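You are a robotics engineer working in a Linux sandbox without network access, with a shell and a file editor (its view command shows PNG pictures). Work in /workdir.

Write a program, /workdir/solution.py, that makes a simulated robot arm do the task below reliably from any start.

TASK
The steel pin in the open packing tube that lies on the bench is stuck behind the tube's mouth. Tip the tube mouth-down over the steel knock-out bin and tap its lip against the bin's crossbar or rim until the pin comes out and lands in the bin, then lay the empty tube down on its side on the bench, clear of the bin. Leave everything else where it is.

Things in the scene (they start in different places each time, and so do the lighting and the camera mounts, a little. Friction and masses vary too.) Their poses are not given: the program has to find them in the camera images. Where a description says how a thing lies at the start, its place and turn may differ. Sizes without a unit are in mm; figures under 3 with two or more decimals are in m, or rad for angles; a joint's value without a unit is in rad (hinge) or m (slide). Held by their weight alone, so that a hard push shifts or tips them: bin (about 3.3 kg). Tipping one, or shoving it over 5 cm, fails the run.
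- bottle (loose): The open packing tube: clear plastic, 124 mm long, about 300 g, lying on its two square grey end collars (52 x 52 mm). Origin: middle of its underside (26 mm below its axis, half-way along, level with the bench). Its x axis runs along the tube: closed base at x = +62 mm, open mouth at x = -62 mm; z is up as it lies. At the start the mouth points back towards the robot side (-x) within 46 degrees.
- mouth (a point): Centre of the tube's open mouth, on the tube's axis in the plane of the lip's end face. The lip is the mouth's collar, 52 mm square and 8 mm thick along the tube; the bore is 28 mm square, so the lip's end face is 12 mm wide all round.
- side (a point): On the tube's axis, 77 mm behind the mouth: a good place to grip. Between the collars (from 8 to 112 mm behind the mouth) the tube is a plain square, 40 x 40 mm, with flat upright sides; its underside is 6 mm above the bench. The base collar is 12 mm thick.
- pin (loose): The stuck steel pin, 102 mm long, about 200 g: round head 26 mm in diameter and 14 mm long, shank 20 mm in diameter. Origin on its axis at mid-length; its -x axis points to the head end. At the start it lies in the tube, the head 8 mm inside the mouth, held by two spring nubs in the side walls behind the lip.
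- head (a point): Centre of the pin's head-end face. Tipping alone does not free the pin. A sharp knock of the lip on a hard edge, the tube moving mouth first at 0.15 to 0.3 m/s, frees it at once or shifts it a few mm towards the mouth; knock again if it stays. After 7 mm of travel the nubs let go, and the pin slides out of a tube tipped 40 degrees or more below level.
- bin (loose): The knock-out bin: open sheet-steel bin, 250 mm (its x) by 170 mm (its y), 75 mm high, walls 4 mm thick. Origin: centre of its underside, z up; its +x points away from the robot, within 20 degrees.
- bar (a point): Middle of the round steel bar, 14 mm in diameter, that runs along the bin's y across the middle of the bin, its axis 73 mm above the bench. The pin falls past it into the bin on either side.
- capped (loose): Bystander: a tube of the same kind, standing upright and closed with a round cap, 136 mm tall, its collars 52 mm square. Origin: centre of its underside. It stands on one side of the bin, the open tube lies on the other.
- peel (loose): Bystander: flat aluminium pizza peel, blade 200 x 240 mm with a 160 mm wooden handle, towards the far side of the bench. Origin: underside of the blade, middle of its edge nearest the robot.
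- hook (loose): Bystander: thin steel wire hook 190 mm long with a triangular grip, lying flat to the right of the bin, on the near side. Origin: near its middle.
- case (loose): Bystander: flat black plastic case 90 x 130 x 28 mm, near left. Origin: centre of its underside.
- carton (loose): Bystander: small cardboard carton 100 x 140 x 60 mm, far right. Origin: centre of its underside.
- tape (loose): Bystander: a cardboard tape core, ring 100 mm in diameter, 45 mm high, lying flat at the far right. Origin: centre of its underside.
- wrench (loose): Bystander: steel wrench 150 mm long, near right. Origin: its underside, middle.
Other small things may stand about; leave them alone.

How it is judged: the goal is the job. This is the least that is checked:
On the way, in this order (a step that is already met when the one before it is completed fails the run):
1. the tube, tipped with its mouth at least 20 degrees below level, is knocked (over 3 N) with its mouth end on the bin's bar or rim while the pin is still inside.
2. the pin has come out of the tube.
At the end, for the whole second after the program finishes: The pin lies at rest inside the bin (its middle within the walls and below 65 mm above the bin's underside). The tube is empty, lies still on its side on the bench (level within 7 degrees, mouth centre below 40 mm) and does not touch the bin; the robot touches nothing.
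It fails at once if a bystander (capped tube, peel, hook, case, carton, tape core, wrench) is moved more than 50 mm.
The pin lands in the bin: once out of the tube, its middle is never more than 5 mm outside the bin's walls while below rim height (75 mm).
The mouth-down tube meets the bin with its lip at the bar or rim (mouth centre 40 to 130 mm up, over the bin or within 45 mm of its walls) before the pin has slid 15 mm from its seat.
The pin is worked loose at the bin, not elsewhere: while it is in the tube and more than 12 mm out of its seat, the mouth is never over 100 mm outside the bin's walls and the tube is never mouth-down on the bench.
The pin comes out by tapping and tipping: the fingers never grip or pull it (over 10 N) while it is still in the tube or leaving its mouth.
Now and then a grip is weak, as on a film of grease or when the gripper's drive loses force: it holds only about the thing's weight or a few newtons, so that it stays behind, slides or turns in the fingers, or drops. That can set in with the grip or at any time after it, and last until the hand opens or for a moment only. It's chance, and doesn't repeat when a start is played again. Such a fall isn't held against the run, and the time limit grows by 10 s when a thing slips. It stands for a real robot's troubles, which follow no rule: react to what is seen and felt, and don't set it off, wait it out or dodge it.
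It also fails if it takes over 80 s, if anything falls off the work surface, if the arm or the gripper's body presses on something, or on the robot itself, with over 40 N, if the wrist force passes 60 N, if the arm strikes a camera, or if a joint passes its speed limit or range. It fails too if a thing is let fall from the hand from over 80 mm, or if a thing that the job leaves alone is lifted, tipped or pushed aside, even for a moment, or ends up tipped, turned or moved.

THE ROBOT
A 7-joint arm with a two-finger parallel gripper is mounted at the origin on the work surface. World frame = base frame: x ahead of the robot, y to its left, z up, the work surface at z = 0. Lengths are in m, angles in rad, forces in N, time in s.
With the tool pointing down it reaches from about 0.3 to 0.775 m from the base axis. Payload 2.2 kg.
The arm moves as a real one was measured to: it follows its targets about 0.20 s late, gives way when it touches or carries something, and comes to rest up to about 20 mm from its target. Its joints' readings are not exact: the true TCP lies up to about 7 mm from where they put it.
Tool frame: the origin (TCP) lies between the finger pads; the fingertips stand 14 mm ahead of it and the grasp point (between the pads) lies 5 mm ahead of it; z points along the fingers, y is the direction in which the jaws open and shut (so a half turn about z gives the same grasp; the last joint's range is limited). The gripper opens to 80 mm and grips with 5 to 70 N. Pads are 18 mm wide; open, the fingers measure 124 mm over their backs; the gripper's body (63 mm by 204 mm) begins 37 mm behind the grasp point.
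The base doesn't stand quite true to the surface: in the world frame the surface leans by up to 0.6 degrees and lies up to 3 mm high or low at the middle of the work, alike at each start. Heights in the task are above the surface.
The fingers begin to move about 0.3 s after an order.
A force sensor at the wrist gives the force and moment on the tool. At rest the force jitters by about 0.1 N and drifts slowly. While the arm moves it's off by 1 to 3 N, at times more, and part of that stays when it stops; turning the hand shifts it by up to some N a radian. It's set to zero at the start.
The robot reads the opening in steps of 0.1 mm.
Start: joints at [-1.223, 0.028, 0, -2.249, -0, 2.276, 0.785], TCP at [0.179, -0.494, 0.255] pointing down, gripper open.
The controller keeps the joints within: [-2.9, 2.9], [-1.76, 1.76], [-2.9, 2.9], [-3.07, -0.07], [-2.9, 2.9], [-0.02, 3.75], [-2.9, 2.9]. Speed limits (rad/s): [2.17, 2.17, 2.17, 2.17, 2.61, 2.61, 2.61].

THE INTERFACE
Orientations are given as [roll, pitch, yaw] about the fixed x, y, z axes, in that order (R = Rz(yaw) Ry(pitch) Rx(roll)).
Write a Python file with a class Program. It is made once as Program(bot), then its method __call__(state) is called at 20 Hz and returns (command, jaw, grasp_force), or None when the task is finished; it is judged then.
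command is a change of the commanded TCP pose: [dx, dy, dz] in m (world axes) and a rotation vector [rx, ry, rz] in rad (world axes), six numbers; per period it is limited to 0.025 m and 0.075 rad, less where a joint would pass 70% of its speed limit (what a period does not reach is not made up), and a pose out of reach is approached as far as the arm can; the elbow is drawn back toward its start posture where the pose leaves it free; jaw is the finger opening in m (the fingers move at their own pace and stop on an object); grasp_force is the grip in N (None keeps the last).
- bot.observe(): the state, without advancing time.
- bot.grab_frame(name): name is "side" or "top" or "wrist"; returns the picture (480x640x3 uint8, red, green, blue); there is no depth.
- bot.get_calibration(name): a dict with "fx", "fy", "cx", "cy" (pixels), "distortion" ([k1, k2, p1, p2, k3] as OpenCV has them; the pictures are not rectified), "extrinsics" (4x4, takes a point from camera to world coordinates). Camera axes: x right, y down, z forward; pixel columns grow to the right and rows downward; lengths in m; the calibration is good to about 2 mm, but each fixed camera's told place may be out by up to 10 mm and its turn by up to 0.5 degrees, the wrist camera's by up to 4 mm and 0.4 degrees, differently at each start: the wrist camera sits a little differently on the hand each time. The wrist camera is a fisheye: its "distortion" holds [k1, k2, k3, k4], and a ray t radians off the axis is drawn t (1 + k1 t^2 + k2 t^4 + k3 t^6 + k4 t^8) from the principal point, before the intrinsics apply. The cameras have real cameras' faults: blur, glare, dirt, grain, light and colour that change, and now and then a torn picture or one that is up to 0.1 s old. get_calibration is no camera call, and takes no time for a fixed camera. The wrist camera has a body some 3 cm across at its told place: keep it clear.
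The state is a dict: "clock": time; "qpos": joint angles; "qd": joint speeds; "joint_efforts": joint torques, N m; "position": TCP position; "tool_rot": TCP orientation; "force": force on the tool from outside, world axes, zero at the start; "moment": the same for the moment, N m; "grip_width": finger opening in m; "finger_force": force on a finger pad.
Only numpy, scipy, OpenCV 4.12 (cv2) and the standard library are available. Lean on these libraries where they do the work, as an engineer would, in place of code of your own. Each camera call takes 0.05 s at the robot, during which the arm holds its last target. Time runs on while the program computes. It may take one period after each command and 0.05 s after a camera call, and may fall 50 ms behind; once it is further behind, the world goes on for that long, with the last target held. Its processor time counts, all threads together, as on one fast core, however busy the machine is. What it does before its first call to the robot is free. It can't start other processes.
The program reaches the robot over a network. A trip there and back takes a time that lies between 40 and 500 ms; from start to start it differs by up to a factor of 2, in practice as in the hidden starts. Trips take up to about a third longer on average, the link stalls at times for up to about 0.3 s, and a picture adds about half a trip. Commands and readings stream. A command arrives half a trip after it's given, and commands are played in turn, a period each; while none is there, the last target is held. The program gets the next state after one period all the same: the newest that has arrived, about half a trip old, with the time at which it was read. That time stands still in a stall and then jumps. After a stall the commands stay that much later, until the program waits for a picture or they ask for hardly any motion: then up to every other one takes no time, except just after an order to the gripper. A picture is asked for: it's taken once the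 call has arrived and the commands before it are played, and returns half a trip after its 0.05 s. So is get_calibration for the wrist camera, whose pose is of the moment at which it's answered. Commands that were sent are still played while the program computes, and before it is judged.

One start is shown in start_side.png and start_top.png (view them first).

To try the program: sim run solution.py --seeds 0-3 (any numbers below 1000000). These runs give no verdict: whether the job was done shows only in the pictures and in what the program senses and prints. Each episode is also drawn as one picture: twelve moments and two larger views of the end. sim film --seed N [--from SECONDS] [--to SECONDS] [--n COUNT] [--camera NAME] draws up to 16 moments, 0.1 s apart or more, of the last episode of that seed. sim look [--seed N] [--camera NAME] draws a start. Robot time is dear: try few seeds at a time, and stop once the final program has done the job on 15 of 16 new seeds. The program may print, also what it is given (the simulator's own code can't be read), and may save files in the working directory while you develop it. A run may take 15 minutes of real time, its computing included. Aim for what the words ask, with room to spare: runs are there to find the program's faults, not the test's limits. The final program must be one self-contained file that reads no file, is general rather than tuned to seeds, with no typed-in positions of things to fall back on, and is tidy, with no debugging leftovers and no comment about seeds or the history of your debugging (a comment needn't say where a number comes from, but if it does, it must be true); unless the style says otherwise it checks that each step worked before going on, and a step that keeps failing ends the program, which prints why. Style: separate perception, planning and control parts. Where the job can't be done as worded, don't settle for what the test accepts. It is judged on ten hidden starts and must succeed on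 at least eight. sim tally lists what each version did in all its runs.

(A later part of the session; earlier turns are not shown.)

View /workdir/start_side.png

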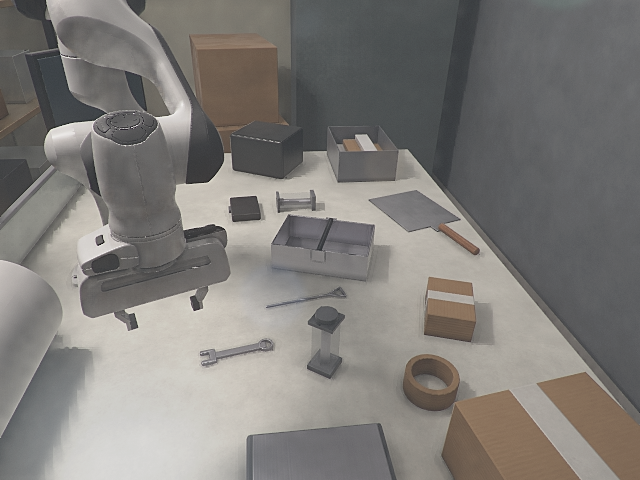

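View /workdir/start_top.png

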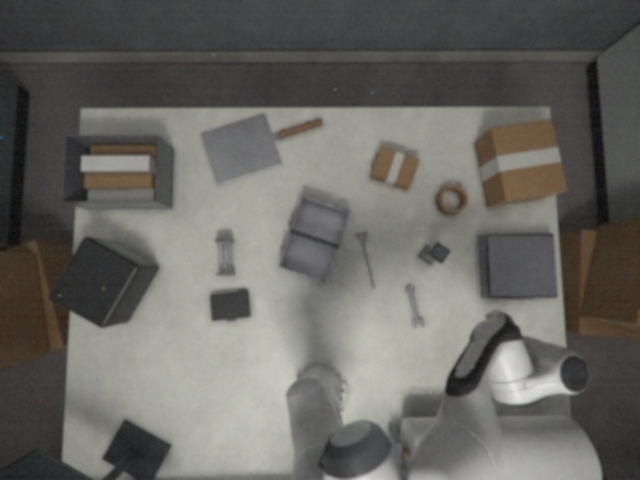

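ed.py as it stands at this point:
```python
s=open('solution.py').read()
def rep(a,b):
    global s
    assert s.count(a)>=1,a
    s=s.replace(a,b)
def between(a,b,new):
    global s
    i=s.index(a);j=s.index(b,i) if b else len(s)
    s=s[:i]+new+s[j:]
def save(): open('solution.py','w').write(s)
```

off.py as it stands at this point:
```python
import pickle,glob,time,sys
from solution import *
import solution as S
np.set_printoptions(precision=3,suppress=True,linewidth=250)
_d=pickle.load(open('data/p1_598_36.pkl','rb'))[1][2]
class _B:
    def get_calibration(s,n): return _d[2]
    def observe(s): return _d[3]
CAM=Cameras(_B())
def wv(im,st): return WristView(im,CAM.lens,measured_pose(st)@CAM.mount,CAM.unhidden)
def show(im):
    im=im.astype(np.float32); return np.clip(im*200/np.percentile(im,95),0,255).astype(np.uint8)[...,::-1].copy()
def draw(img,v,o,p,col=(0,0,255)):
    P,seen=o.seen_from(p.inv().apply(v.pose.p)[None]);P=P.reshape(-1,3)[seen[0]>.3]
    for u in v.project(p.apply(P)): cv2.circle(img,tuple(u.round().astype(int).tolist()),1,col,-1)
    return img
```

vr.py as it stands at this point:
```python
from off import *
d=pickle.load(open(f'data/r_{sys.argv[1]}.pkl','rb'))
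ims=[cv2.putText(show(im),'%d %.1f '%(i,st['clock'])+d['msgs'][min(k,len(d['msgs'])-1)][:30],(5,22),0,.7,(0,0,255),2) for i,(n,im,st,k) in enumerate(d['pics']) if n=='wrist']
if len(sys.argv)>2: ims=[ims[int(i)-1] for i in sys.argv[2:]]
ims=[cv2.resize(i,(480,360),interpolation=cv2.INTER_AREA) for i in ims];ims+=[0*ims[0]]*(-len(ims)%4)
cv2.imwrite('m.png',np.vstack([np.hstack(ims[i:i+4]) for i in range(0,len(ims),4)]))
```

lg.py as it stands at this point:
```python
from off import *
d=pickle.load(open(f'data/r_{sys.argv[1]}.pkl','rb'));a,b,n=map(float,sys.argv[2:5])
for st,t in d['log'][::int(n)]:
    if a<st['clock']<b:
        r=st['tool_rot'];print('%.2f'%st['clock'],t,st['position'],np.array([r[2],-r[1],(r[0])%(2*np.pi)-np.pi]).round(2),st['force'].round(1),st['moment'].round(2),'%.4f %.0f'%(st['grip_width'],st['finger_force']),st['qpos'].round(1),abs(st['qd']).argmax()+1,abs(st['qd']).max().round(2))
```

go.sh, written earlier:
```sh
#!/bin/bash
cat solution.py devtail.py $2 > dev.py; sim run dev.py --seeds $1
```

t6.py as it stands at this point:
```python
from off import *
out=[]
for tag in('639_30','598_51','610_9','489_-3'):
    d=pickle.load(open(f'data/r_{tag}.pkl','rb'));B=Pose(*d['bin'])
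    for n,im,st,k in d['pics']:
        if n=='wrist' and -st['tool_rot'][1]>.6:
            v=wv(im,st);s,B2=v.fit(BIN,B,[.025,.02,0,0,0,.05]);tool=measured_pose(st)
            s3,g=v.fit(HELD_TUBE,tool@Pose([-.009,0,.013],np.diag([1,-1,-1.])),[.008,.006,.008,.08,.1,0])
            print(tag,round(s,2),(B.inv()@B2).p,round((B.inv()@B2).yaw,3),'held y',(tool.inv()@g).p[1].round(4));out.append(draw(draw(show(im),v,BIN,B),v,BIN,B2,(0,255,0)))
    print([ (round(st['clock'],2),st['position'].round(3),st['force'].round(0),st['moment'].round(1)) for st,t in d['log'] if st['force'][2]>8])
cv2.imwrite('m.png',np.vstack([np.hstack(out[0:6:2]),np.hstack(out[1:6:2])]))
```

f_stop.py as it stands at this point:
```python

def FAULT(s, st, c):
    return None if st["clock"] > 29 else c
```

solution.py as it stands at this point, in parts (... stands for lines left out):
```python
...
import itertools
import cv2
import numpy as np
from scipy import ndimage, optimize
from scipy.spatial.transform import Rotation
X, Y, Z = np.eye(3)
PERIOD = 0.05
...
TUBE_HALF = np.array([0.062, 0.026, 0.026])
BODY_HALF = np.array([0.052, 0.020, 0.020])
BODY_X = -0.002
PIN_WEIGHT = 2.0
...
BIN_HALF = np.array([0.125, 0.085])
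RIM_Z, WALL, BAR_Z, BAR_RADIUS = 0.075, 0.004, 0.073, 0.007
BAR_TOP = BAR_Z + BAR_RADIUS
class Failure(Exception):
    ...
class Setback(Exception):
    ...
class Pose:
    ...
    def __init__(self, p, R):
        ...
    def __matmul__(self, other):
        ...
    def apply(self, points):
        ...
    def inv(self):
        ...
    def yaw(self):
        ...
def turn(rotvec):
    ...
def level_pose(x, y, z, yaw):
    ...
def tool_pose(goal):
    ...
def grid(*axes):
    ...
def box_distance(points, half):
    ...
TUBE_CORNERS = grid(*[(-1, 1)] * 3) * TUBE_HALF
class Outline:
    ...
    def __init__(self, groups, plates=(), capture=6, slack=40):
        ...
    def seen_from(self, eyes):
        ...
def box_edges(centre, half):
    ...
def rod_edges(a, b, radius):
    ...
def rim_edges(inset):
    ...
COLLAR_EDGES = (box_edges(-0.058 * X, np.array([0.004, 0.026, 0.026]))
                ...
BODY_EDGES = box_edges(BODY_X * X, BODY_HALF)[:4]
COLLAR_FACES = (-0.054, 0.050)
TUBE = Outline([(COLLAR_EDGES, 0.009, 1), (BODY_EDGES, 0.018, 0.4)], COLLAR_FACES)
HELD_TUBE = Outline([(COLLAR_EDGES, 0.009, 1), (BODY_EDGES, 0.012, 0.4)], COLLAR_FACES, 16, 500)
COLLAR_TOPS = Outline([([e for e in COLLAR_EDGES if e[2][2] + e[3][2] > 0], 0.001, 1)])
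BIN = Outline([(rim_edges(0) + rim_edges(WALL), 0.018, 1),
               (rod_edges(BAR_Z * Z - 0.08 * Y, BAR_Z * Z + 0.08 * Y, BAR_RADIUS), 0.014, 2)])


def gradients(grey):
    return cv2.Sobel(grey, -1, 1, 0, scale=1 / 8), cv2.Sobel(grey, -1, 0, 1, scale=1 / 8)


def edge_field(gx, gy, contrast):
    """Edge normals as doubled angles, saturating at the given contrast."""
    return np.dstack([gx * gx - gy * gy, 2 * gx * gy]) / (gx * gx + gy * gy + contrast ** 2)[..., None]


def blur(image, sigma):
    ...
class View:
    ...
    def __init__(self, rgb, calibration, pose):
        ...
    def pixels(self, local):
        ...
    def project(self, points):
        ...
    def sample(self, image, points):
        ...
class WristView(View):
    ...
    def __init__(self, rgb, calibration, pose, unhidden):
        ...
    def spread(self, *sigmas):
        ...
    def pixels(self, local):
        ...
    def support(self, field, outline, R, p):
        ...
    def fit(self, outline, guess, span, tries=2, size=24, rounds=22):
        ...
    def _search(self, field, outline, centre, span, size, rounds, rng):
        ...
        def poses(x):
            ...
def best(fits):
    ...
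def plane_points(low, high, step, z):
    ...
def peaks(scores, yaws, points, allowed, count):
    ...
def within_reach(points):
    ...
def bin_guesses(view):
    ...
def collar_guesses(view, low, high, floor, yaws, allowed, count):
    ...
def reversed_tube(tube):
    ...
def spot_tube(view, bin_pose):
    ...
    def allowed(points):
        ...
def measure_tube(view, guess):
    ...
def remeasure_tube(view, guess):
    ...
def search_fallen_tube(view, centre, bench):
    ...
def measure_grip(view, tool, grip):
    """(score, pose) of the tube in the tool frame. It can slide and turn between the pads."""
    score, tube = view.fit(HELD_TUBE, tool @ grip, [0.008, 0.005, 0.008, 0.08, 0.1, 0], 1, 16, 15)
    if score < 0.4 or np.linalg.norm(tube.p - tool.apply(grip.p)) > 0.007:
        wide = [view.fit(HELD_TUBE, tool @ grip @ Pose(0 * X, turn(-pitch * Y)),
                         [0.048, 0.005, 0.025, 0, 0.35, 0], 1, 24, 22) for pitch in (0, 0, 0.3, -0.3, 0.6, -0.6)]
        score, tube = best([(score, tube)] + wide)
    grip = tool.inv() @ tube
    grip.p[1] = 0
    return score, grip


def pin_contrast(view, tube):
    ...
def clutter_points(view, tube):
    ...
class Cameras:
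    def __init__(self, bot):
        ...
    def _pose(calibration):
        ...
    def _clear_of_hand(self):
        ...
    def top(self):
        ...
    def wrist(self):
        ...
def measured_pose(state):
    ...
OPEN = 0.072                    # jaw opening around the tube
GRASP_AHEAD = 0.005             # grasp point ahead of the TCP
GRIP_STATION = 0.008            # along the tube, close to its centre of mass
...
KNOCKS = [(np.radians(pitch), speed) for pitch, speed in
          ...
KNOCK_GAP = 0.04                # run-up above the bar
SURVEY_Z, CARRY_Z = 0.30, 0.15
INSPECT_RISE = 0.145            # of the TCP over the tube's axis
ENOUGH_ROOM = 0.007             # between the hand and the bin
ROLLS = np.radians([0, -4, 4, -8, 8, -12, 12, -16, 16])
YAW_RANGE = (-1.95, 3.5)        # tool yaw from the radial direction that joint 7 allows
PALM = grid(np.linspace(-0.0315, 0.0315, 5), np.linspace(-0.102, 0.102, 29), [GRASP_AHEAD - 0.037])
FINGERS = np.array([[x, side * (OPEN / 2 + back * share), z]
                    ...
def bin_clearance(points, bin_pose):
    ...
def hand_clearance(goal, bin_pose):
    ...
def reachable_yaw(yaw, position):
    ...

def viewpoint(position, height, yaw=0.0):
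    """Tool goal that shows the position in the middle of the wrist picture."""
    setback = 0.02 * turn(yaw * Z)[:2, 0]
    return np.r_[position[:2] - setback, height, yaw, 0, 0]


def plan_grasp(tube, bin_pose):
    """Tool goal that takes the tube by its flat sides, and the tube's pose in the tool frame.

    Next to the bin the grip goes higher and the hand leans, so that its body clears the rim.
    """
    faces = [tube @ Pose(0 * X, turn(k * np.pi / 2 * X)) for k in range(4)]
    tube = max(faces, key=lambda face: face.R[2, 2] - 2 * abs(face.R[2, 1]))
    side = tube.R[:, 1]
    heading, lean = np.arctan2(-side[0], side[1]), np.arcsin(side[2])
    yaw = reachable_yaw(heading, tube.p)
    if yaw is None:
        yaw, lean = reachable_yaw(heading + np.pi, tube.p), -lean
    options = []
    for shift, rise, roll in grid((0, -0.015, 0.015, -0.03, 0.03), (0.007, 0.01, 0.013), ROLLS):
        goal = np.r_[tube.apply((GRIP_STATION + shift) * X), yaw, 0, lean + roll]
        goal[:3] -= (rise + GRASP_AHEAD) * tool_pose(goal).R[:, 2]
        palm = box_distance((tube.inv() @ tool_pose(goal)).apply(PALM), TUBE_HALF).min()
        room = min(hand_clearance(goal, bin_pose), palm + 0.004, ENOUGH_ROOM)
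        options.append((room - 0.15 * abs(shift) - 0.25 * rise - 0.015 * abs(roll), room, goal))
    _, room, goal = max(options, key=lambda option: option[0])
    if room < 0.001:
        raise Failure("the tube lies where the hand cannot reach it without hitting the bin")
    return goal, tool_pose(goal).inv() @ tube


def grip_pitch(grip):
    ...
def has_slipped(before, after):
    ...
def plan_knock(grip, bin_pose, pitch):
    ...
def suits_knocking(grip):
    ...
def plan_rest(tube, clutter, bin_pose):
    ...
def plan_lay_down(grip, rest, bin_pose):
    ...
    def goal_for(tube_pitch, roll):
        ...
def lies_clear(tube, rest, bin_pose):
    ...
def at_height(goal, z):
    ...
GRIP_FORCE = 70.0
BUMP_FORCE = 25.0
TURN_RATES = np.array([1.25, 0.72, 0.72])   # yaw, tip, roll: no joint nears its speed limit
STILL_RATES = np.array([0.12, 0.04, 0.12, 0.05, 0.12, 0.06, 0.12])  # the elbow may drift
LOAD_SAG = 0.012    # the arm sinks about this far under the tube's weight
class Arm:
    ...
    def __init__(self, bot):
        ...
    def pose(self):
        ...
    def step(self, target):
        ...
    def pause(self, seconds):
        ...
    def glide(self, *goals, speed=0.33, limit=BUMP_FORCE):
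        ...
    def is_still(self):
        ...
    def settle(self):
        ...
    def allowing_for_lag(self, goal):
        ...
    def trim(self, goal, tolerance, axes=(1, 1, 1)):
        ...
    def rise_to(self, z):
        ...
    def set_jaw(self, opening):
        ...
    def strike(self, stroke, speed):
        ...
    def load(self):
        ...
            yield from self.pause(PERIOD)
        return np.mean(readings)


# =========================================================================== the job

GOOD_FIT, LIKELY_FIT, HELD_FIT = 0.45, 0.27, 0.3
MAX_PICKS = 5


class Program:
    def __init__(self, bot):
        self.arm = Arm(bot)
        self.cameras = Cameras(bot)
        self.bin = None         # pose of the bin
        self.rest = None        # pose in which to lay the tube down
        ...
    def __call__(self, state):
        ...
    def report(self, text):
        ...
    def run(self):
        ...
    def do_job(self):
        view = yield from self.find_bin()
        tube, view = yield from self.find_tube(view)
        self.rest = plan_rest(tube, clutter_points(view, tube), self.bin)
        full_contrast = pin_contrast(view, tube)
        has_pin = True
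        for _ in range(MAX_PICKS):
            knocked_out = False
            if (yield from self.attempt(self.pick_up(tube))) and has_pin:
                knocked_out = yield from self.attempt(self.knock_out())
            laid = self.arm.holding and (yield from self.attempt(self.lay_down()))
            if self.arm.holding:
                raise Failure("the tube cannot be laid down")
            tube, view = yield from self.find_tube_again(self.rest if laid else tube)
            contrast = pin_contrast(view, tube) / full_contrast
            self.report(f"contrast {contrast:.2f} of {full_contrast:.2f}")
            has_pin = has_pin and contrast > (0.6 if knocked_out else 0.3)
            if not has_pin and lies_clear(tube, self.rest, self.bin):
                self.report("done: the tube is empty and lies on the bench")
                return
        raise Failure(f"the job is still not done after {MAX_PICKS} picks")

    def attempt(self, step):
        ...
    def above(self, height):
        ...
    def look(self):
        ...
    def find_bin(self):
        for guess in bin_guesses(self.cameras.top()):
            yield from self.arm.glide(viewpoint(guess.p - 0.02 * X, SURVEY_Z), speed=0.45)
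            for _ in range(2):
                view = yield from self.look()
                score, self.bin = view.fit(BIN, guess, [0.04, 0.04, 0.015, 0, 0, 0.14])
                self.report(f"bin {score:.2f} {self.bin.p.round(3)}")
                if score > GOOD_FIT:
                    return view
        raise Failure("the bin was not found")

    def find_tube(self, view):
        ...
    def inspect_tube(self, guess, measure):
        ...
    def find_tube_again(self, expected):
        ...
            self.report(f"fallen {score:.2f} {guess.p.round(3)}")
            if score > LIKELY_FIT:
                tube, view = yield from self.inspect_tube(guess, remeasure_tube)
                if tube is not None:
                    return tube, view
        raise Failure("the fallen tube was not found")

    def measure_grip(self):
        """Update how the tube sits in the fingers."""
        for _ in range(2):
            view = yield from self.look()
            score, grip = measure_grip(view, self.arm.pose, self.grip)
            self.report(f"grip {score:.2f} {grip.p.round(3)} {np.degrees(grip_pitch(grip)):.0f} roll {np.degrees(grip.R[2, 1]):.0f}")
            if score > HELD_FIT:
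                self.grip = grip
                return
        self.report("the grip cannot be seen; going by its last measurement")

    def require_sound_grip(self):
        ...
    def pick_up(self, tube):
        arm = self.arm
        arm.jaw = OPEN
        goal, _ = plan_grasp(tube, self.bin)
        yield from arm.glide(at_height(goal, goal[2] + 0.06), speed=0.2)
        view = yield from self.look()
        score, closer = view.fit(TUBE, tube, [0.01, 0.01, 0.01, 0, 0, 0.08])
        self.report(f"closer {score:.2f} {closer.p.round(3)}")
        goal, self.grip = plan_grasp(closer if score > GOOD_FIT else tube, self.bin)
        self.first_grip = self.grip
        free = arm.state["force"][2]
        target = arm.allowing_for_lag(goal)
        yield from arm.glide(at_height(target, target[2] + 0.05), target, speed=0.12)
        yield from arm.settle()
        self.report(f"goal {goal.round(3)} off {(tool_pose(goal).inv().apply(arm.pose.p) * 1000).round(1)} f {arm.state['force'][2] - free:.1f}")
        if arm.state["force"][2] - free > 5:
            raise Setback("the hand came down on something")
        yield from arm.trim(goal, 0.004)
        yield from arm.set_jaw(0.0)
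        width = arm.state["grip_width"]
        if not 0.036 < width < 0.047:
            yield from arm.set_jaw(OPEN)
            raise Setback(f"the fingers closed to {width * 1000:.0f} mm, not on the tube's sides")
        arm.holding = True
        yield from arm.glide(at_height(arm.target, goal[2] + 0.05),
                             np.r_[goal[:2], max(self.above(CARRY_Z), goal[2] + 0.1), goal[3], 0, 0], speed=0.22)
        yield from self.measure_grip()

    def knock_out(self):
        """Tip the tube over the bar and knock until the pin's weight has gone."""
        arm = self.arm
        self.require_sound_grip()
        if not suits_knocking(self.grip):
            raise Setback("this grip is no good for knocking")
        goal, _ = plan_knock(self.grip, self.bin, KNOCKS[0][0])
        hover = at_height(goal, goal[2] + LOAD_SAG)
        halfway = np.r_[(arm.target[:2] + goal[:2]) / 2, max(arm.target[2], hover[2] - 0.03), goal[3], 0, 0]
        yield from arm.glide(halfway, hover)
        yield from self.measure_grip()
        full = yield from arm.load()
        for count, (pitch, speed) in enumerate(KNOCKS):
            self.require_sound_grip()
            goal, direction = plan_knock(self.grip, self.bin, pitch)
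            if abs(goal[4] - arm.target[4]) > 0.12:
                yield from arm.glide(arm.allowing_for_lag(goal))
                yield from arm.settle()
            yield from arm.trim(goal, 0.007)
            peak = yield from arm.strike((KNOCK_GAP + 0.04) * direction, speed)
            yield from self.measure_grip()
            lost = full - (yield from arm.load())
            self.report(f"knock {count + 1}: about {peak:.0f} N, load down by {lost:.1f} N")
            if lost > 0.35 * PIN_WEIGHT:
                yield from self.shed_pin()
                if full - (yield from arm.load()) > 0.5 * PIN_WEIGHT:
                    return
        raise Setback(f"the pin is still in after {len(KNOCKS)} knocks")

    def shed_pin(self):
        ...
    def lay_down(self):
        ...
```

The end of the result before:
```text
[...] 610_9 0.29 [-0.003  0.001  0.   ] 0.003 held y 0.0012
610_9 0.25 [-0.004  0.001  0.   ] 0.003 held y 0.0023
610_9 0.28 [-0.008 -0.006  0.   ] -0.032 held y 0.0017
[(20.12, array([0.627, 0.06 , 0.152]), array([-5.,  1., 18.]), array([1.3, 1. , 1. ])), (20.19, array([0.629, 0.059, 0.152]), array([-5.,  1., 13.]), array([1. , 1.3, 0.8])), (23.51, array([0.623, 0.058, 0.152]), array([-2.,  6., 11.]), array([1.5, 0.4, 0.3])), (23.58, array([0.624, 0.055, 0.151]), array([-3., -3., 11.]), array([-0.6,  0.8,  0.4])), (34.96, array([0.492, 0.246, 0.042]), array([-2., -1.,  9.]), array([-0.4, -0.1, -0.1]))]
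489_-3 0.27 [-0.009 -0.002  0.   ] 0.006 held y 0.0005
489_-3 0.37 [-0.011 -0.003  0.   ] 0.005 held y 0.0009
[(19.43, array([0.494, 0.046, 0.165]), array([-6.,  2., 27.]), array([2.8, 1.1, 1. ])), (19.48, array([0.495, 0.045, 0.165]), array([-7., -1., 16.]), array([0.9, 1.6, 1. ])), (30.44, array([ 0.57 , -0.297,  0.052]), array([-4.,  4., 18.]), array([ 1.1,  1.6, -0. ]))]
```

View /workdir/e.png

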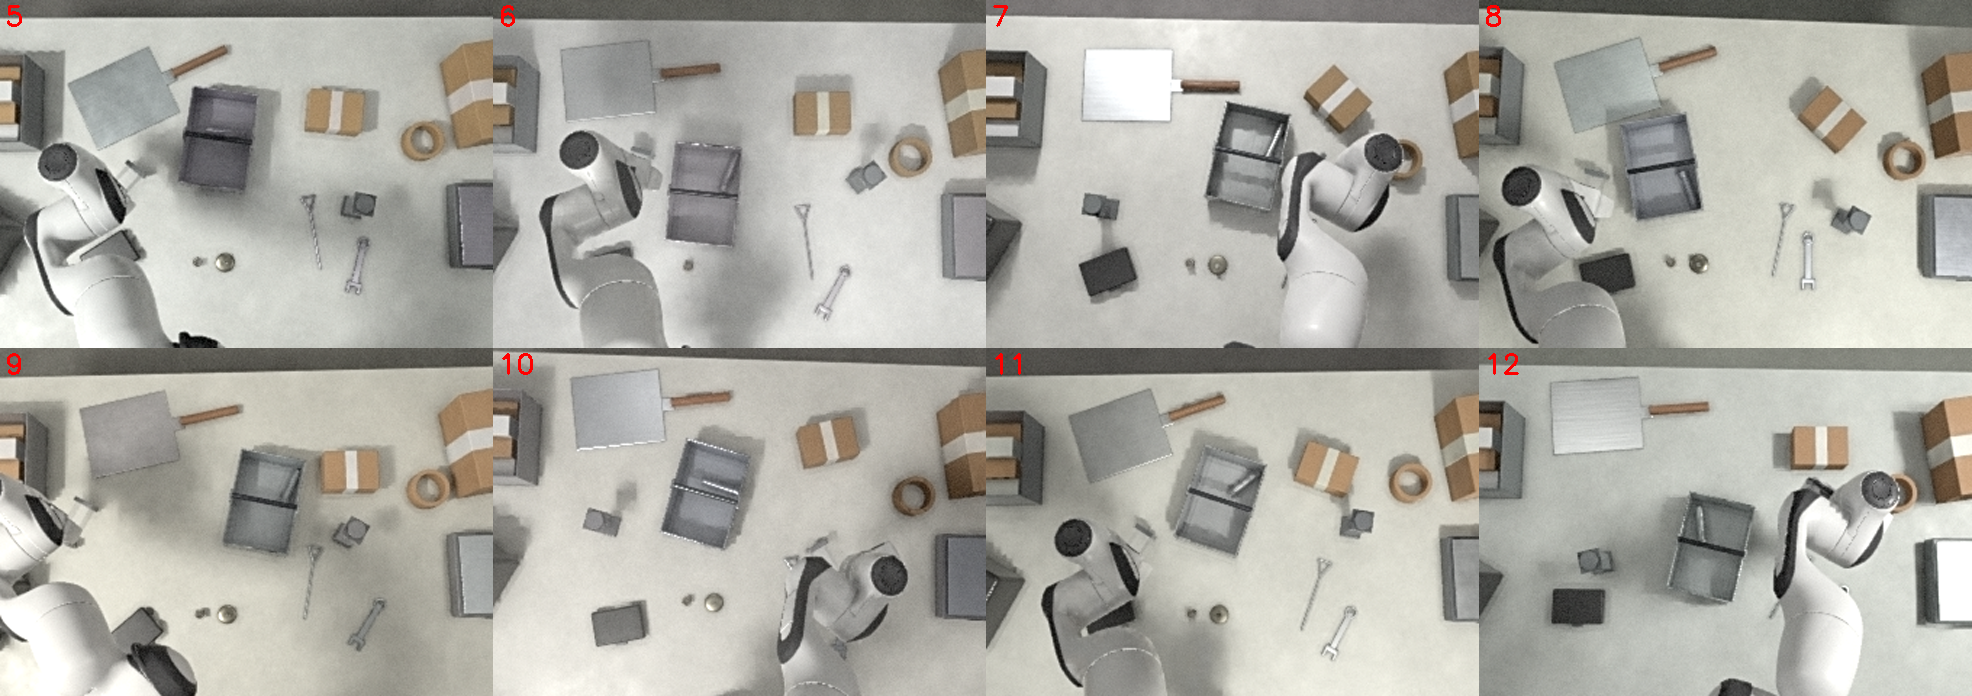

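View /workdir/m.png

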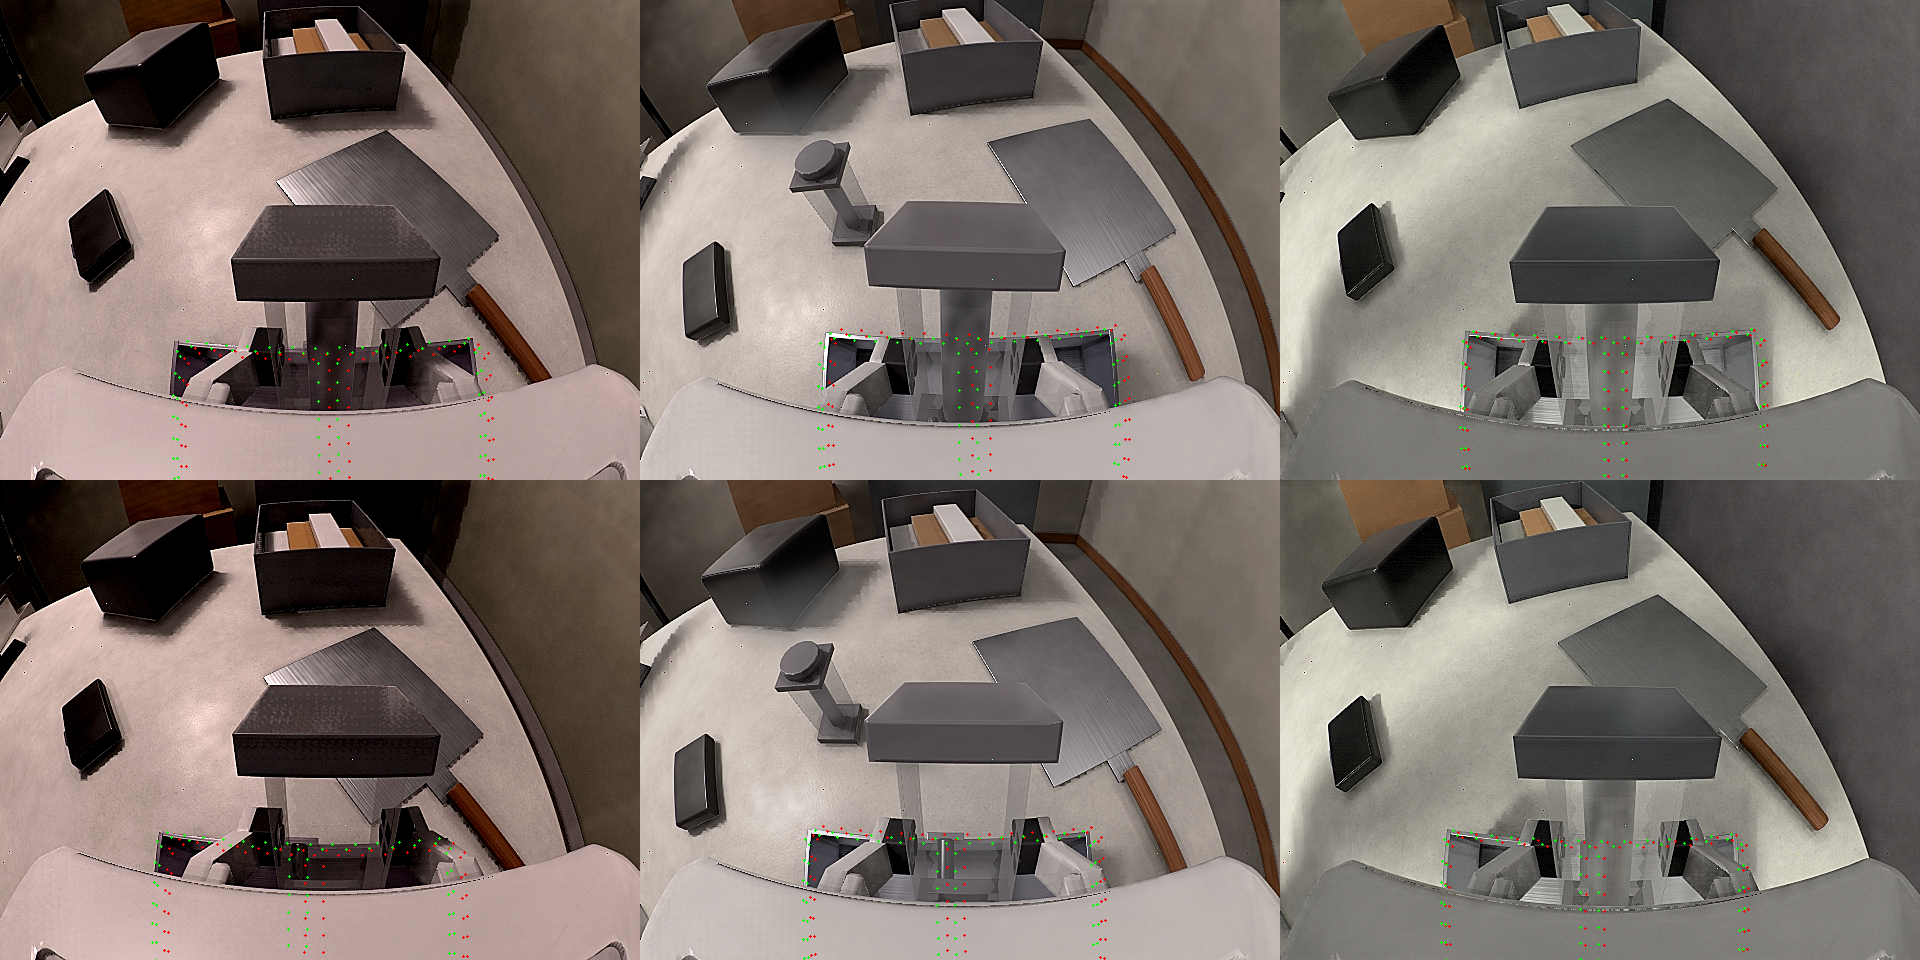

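```bash
cd /workdir; python3 - <<'E'
from ed import *
rep("\n\n\ndef gradients","\nBIN_ENDS = Outline([([e for inset in (0, WALL) for e in rim_edges(inset) if e[0][0] == e[1][0]], 0.008, 1)])\n\n\ndef gradients")
rep('''    grip = tool.inv() @ tube
    grip.p[1] = 0
    return score, grip
''','''    return score, tool.inv() @ tube


def resight_bin(view, bin_pose):
    """The bin's pose, shifted across the bar to fit its end walls as seen past the held tube."""
    score, seen = view.fit(BIN_ENDS, bin_pose, [0.02, 0, 0.008, 0, 0, 0], 1)
    print("ends", round(score, 2), (bin_pose.inv() @ seen).p.round(4))
    return Pose(np.r_[seen.p[:2], bin_pose.p[2]], bin_pose.R) if score > 0.3 else bin_pose


def floor_edges(view, bin_pose):
    """Edge strength over the bin's floor, on a 1 mm grid in the bin's frame."""
    inner = BIN_HALF - 2 * WALL
    return view.sample(view.strength, bin_pose.apply(plane_points(-inner, inner, 0.001, 0.015)))


def new_edge_length(before, after):
    """Length of the floor edges that show now and did not before."""
    known = cv2.dilate(before, np.ones((9, 9), np.uint8))
    return 0.001 * np.count_nonzero((after > 0.25) & (after > 2 * known))
''')
rep('''        """Update how the tube sits in the fingers."""''','''        """Update how the tube sits in the fingers. Returns the picture."""''')
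rep('''                self.grip = grip
                return
        self.report("the grip cannot be seen; going by its last measurement")
''','''                self.grip = grip
                return view
        self.report("the grip cannot be seen; going by its last measurement")
        return view
''')
rep('''        yield from self.measure_grip()
        full = yield from arm.load()
''','''        view = yield from self.measure_grip()
        sighted = resight_bin(view, self.bin)
        full = yield from arm.load()
''')
rep("plan_knock(self.grip, self.bin, pitch)","plan_knock(self.grip, sighted, pitch)")
rep('''        tube, view = yield from self.find_tube(view)
''','''        empty_floor = floor_edges(view, self.bin)
        tube, view = yield from self.find_tube(view)
''')
rep('''                self.report("done: the tube is empty and lies on the bench")
''','''                self.report("the tube is empty and lies on the bench")
                yield from self.confirm_pin_in_bin(empty_floor)
''')
rep("    def measure_grip(self):",'''    def confirm_pin_in_bin(self, empty_floor):
        if self.arm.state["clock"] > LAST_LOOK_BY:
            self.report("no time is left to look for the pin in the bin")
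            return
        yield from self.arm.glide(at_height(self.arm.target, 0.22), bin_viewpoint(self.bin), speed=0.45)
        view = yield from self.look()
        _, bin_pose = view.fit(BIN, self.bin, [0.02, 0.02, 0.006, 0, 0, 0.08], 1)
        length = new_edge_length(empty_floor, floor_edges(view, bin_pose))
        self.report(f"new edges {length:.3f} bin moved {(self.bin.inv() @ bin_pose).p.round(3)}")
        if length < 0.03:
            raise Failure("the pin cannot be seen in the bin")
        self.report("done: the pin is in the bin")

    def measure_grip(self):''')
rep("viewpoint(guess.p - 0.02 * X, SURVEY_Z)","bin_viewpoint(guess)")
rep("def plan_grasp","def bin_viewpoint(bin_pose):\n    return viewpoint(bin_pose.p - 0.02 * X, SURVEY_Z)\n\n\ndef plan_grasp")
rep("MAX_PICKS = 5\n","MAX_PICKS = 5\nLAST_LOOK_BY = 72.0     # leaves time to look into the bin within the 80 s\n")
save()
E
cat > t7.py <<'E'
from off import *
for tag in('639_30','598_51','610_9','489_-3','606_-87','508_48','564_120','597_-51'):
    d=pickle.load(open(f'data/r_{tag}.pkl','rb'));B=Pose(*d['bin']);print(tag)
    for n,im,st,k in d['pics']:
        if n=='wrist' and -st['tool_rot'][1]>.6: resight_bin(wv(im,st),B)
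E
python3 t7.py
cat > mkf.py <<'E'
import sys
# kind, phase message prefix count, delay, duration
kind,delay,dur=sys.argv[1],float(sys.argv[2]),float(sys.argv[3])
open('f_x.py','w').write(f'''
_F={{}}
def FAULT(s, st, c):
    if s.arm.holding and 'n' not in _F: _F['n']=st['clock']
    if 'n' in _F and not _F.get('over'):
        t=st['clock']-_F['n']
        if t>{delay}:
            if 'on' not in _F: _F['on']=1;print('FAULT on %.1f'%st['clock'])
            if t>{delay}+{dur} or c[1]>0: _F['over']=1;return c
            return (c[0],.06,c[2]) if '{kind}'=='open' else (c[0],c[1],5.)
    return c
''')
E
python3 mkf.py weak 0 99; ./go.sh 14 f_x.py; python3 mkf.py open 3.0 .6; ./go.sh 15 f_x.py
```

```text
639_30
ends 0.49 [-0.013  0.    -0.001]
ends 0.29 [-0.018  0.    -0.009]
598_51
ends 0.59 [-0.009  0.    -0.004]
ends 0.42 [-0.009  0.    -0.005]
610_9
ends 0.6 [-0.006  0.    -0.006]
ends 0.39 [0.003 0.    0.011]
ends 0.45 [-0.006  0.    -0.006]
489_-3
ends 0.5 [-0.012  0.    -0.003]
ends 0.44 [-0.012  0.    -0.003]
606_-87
ends 0.63 [-0.012 -0.    -0.007]
ends 0.51 [-0.013 -0.    -0.007]
508_48
ends 0.56 [-0.013  0.    -0.009]
ends 0.37 [-0.013  0.    -0.008]
564_120
ends 0.37 [-0.014  0.    -0.007]
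ends 0.4 [-0.014  0.    -0.007]
ends 0.4 [-0.015 -0.    -0.006]
597_-51
ends 0.7 [-0.012  0.    -0.008]
ends 0.57 [-0.013  0.    -0.008]
seed 14: ran (47.87 s, 2.62 s of it while the program computed)
  peaks (forces smoothed over 0.04 s; joint_speed as a share of its limit): {'wrist_N': 23.71, 'joint_speed': 0.57}
  printed:
      4.0 s: bin 0.68 [0.662 0.037 0.004]
      4.0 s: spot 0.42 [0.419 0.256 0.02 ]
      7.1 s: inspect 0.60 [0.415 0.256 0.028] [0.95 0.32 0.  ]
      8.8 s: closer 0.64 [0.413 0.258 0.028]
     10.5 s: goal [0.421 0.26  0.04  0.333 0.    0.   ] off [-1.2  0.5 -1.4] f 0.2
    FAULT on 11.9
     12.7 s: the tube slipped out of the fingers
    flip 0.62 0.46
     13.9 s: inspect 0.62 [0.416 0.254 0.028] [0.95 0.32 0.  ]
     13.9 s: contrast 0.97 of 1.16
     15.8 s: closer 0.63 [0.415 0.256 0.029]
     17.5 s: goal [0.422 0.259 0.041 0.331 0.    0.   ] off [-1.2  0.2 -1.1] f -0.0
     20.4 s: grip 0.54 [-0.009  0.002  0.014] 1 roll 1
     24.2 s: grip 0.55 [-0.01   0.001  0.014] 1 roll -1
    ends 0.56 [-0.0033  0.      0.005 ]
     27.5 s: grip 0.54 [-0.009  0.001  0.014] 1 roll -1
     27.8 s: knock 1: about 24 N, load down by 0.1 N
     30.9 s: grip 0.58 [-0.01   0.002  0.014] -0 roll -1
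     31.1 s: knock 2: about 32 N, load down by 1.9 N
     36.7 s: grip 0.59 [-0.01   0.002  0.014] -0 roll -1
     40.4 s: touch 7.6 0.001
    flip 0.65 0.48
     43.7 s: inspect 0.65 [0.417 0.249 0.028] [0.95 0.32 0.  ]
     43.7 s: contrast 0.14 of 1.16
     43.7 s: the tube is empty and lies on the bench
     46.3 s: new edges 0.928 bin moved [0.    0.001 0.001]
     46.3 s: done: the pin is in the bin
    tag 662_37
seed 14 drawn, picture: /workdir/pics/film_24_14.png
1 run
seed 15: ran (31.69 s, 3.71 s of it while the program computed)
  peaks (forces smoothed over 0.04 s; joint_speed as a share of its limit): {'wrist_N': 7.46, 'joint_speed': 0.66}
  printed:
      3.6 s: bin 0.68 [0.667 0.023 0.006]
      3.6 s: spot 0.48 [0.61  0.304 0.023]
      6.5 s: inspect 0.59 [0.606 0.307 0.029] [ 0.96 -0.26  0.  ]
      8.1 s: closer 0.59 [0.604 0.309 0.029]
      9.7 s: goal [ 0.611  0.307  0.041 -0.265  0.     0.   ] off [-1.5  2.  -0.5] f -0.4
     12.4 s: grip 0.52 [-0.009 -0.003  0.013] 1 roll -0
    FAULT on 13.9
     15.4 s: the tube slipped out of the fingers
     18.5 s: fallen 0.30 [0.707 0.152 0.033]
    flip 0.26 0.36
     20.9 s: inspect 0.35 [0.706 0.158 0.041] [-0.67 -0.75  0.  ]
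    flip 0.25 0.38
     22.0 s: inspect 0.37 [0.711 0.152 0.04 ] [-0.67 -0.75  0.  ]
     24.1 s: fallen 0.34 [0.74  0.064 0.059]
    flip 0.38 0.32
     28.9 s: inspect 0.38 [0.732 0.055 0.066] [-0.94  0.34  0.  ]
    flip 0.38 0.34
     30.0 s: inspect 0.38 [0.732 0.056 0.066] [-0.94  0.33  0.  ]
     30.0 s: stopping: the fallen tube was not found
    tag 667_23
seed 15 drawn, picture: /workdir/pics/film_25_15.png
1 run
```

```bash
cd /workdir; python3 vr.py 667_23; cp m.png m2.png; cat > t8.py <<'E'
from off import *
d=pickle.load(open(f'data/r_662_37.pkl','rb'));B=Pose(*d['bin'])
a,b=d['pics'][1],d['pics'][-1]
A=floor_edges(wv(a[1],a[2]),B);v=wv(b[1],b[2]);Bb=floor_edges(v,B)
known = cv2.dilate(A, np.ones((9, 9), np.uint8))
cv2.imwrite('m.png',np.vstack([cv2.cvtColor(cv2.resize((np.hstack([A,Bb,(Bb>.25)&(Bb>2*known)])*255).astype(np.uint8),(1280,280)),cv2.COLOR_GRAY2BGR),np.hstack([show(a[1]),show(b[1])])]))
E
python3 t8.py; python3 lg.py 662_37 10.5 13 2 | cut -c1-150
```

View /workdir/m2.png

View /workdir/m.png

```text
10.56 [0.426 0.267 0.041 0.333 0.    0.   ] [0.42  0.26  0.042] [ 0.34 -0.01  0.  ] [-0.   0.3  0.3] [ 0.07 -0.01  0.  ] 0.0719 0 [ 0.4  0.4  0.1 -2.4
10.64 [0.426 0.267 0.041 0.333 0.    0.   ] [0.421 0.26  0.042] [ 0.34 -0.01  0.  ] [-0.1  0.2  0.2] [ 0.05 -0.01  0.  ] 0.0719 0 [ 0.4  0.4  0.1 -2.4
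10.76 [0.426 0.267 0.041 0.333 0.    0.   ] [0.421 0.26  0.042] [ 0.34 -0.01  0.  ] [-0.   0.4 -0.2] [ 0.05 -0.01  0.01] 0.0719 0 [ 0.4  0.4  0.1 -2.4
10.83 [0.426 0.267 0.041 0.333 0.    0.   ] [0.421 0.26  0.042] [ 0.34 -0.01  0.  ] [-0.1  0.3 -0.1] [ 0.05 -0.    0.01] 0.0719 0 [ 0.4  0.4  0.1 -2.4
10.96 [0.426 0.267 0.041 0.333 0.    0.   ] [0.421 0.26  0.042] [ 0.34 -0.01  0.  ] [ 0.2  0.4 -0.1] [ 0.05 -0.   -0.  ] 0.0719 0 [ 0.4  0.4  0.1 -2.4
11.06 [0.426 0.267 0.041 0.333 0.    0.   ] [0.421 0.26  0.042] [ 0.34 -0.01  0.  ] [ 0.1  0.5 -0. ] [ 0.05 -0.   -0.  ] 0.0719 0 [ 0.4  0.4  0.1 -2.4
11.16 [0.426 0.267 0.041 0.333 0.    0.   ] [0.421 0.26  0.042] [ 0.34 -0.01 -0.  ] [-0.2  0.3 -0.2] [ 0.05 -0.    0.  ] 0.0680 0 [ 0.4  0.4  0.1 -2.4
11.26 [0.426 0.267 0.041 0.333 0.    0.   ] [0.421 0.26  0.042] [ 0.34 -0.01 -0.  ] [-0.1  0.3 -0.3] [ 0.05 -0.    0.01] 0.0588 0 [ 0.4  0.4  0.1 -2.4
11.36 [0.426 0.267 0.041 0.333 0.    0.   ] [0.421 0.26  0.042] [ 0.34 -0.01 -0.  ] [-0.   0.2 -0.2] [ 0.05 -0.   -0.  ] 0.0488 0 [ 0.4  0.4  0.1 -2.4
11.76 [0.426 0.267 0.041 0.333 0.    0.   ] [0.421 0.26  0.042] [ 0.34 -0.01 -0.01] [-0.4  0.1  1.1] [-0.05  0.11 -0.04] 0.0398 16 [ 0.4  0.4  0.1 -2.
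11.86 [0.426 0.267 0.051 0.333 0.    0.   ] [0.421 0.26  0.042] [ 0.34 -0.01 -0.01] [-0.6  0.1  1. ] [-0.04  0.12 -0.03] 0.0398 16 [ 0.4  0.4  0.1 -2.
11.95 [0.426 0.267 0.072 0.333 0.    0.   ] [0.421 0.26  0.042] [ 0.34 -0.01 -0.01] [-0.6  0.1  1.2] [-0.04  0.12 -0.03] 0.0398 16 [ 0.4  0.4  0.1 -2.
12.04 [0.426 0.267 0.092 0.333 0.    0.   ] [0.421 0.26  0.042] [ 0.34 -0.01 -0.01] [-0.6  0.1  0.9] [-0.02  0.12 -0.02] 0.0398 16 [ 0.4  0.4  0.1 -2.
12.15 [0.424 0.265 0.11  0.333 0.    0.   ] [0.421 0.26  0.042] [ 0.34 -0.01 -0.01] [-0.6  0.2  1. ] [-0.02  0.1  -0.01] 0.0398 16 [ 0.5  0.4  0.1 -2.
12.24 [0.423 0.263 0.132 0.333 0.    0.   ] [0.421 0.26  0.042] [ 0.34 -0.01 -0.01] [-0.8  0.   0.1] [-0.11  0.13  0.05] 0.0400 5 [ 0.5  0.4  0.1 -2.4
12.34 [0.421 0.261 0.149 0.333 0.    0.   ] [0.421 0.26  0.042] [ 0.33 -0.01 -0.  ] [-0.6  0.3 -5.6] [ 0.05  0.01 -0.01] 0.0400 5 [ 0.5  0.4  0.1 -2.4
12.45 [0.421 0.26  0.154 0.333 0.    0.   ] [0.424 0.261 0.05 ] [ 0.33 -0.   -0.  ] [-0.1  0.9 -2.3] [0.14 0.07 0.03] 0.0400 5 [ 0.5  0.4  0.1 -2.4 -0
12.55 [0.421 0.26  0.154 0.333 0.    0.   ] [0.428 0.263 0.067] [ 0.33  0.   -0.  ] [ 0.9 -0.4 -2.4] [ 0.07  0.01 -0.01] 0.0345 0 [ 0.5  0.4  0.1 -2.4
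12.65 [0.419 0.259 0.155 0.332 0.    0.   ] [0.431 0.263 0.088] [ 0.33  0.   -0.01] [-0.1 -0.5  0.3] [0.07 0.   0.  ] 0.0146 0 [ 0.5  0.3  0.1 -2.4 -0
12.75 [0.408 0.255 0.164 0.328 0.    0.   ] [0.433 0.262 0.112] [ 0.32  0.01 -0.01] [ 2.2  1.2 -0.4] [ 0.06 -0.02 -0.01] 0.0019 0 [ 0.5  0.3  0.1 -2.4
12.86 [0.398 0.251 0.172 0.325 0.    0.   ] [0.433 0.261 0.135] [ 0.32  0.01 -0.01] [2.9 2.  0.7] [ 0.05  0.   -0.02] 0.0005 0 [ 0.5  0.2  0.1 -2.4 -0
12.96 [0.396 0.25  0.173 0.324 0.    0.   ] [0.431 0.259 0.149] [ 0.32  0.01 -0.01] [0.4 0.4 1.6] [ 0.04  0.03 -0.02] 0.0005 0 [ 0.5  0.2  0.1 -2.4 -0
```

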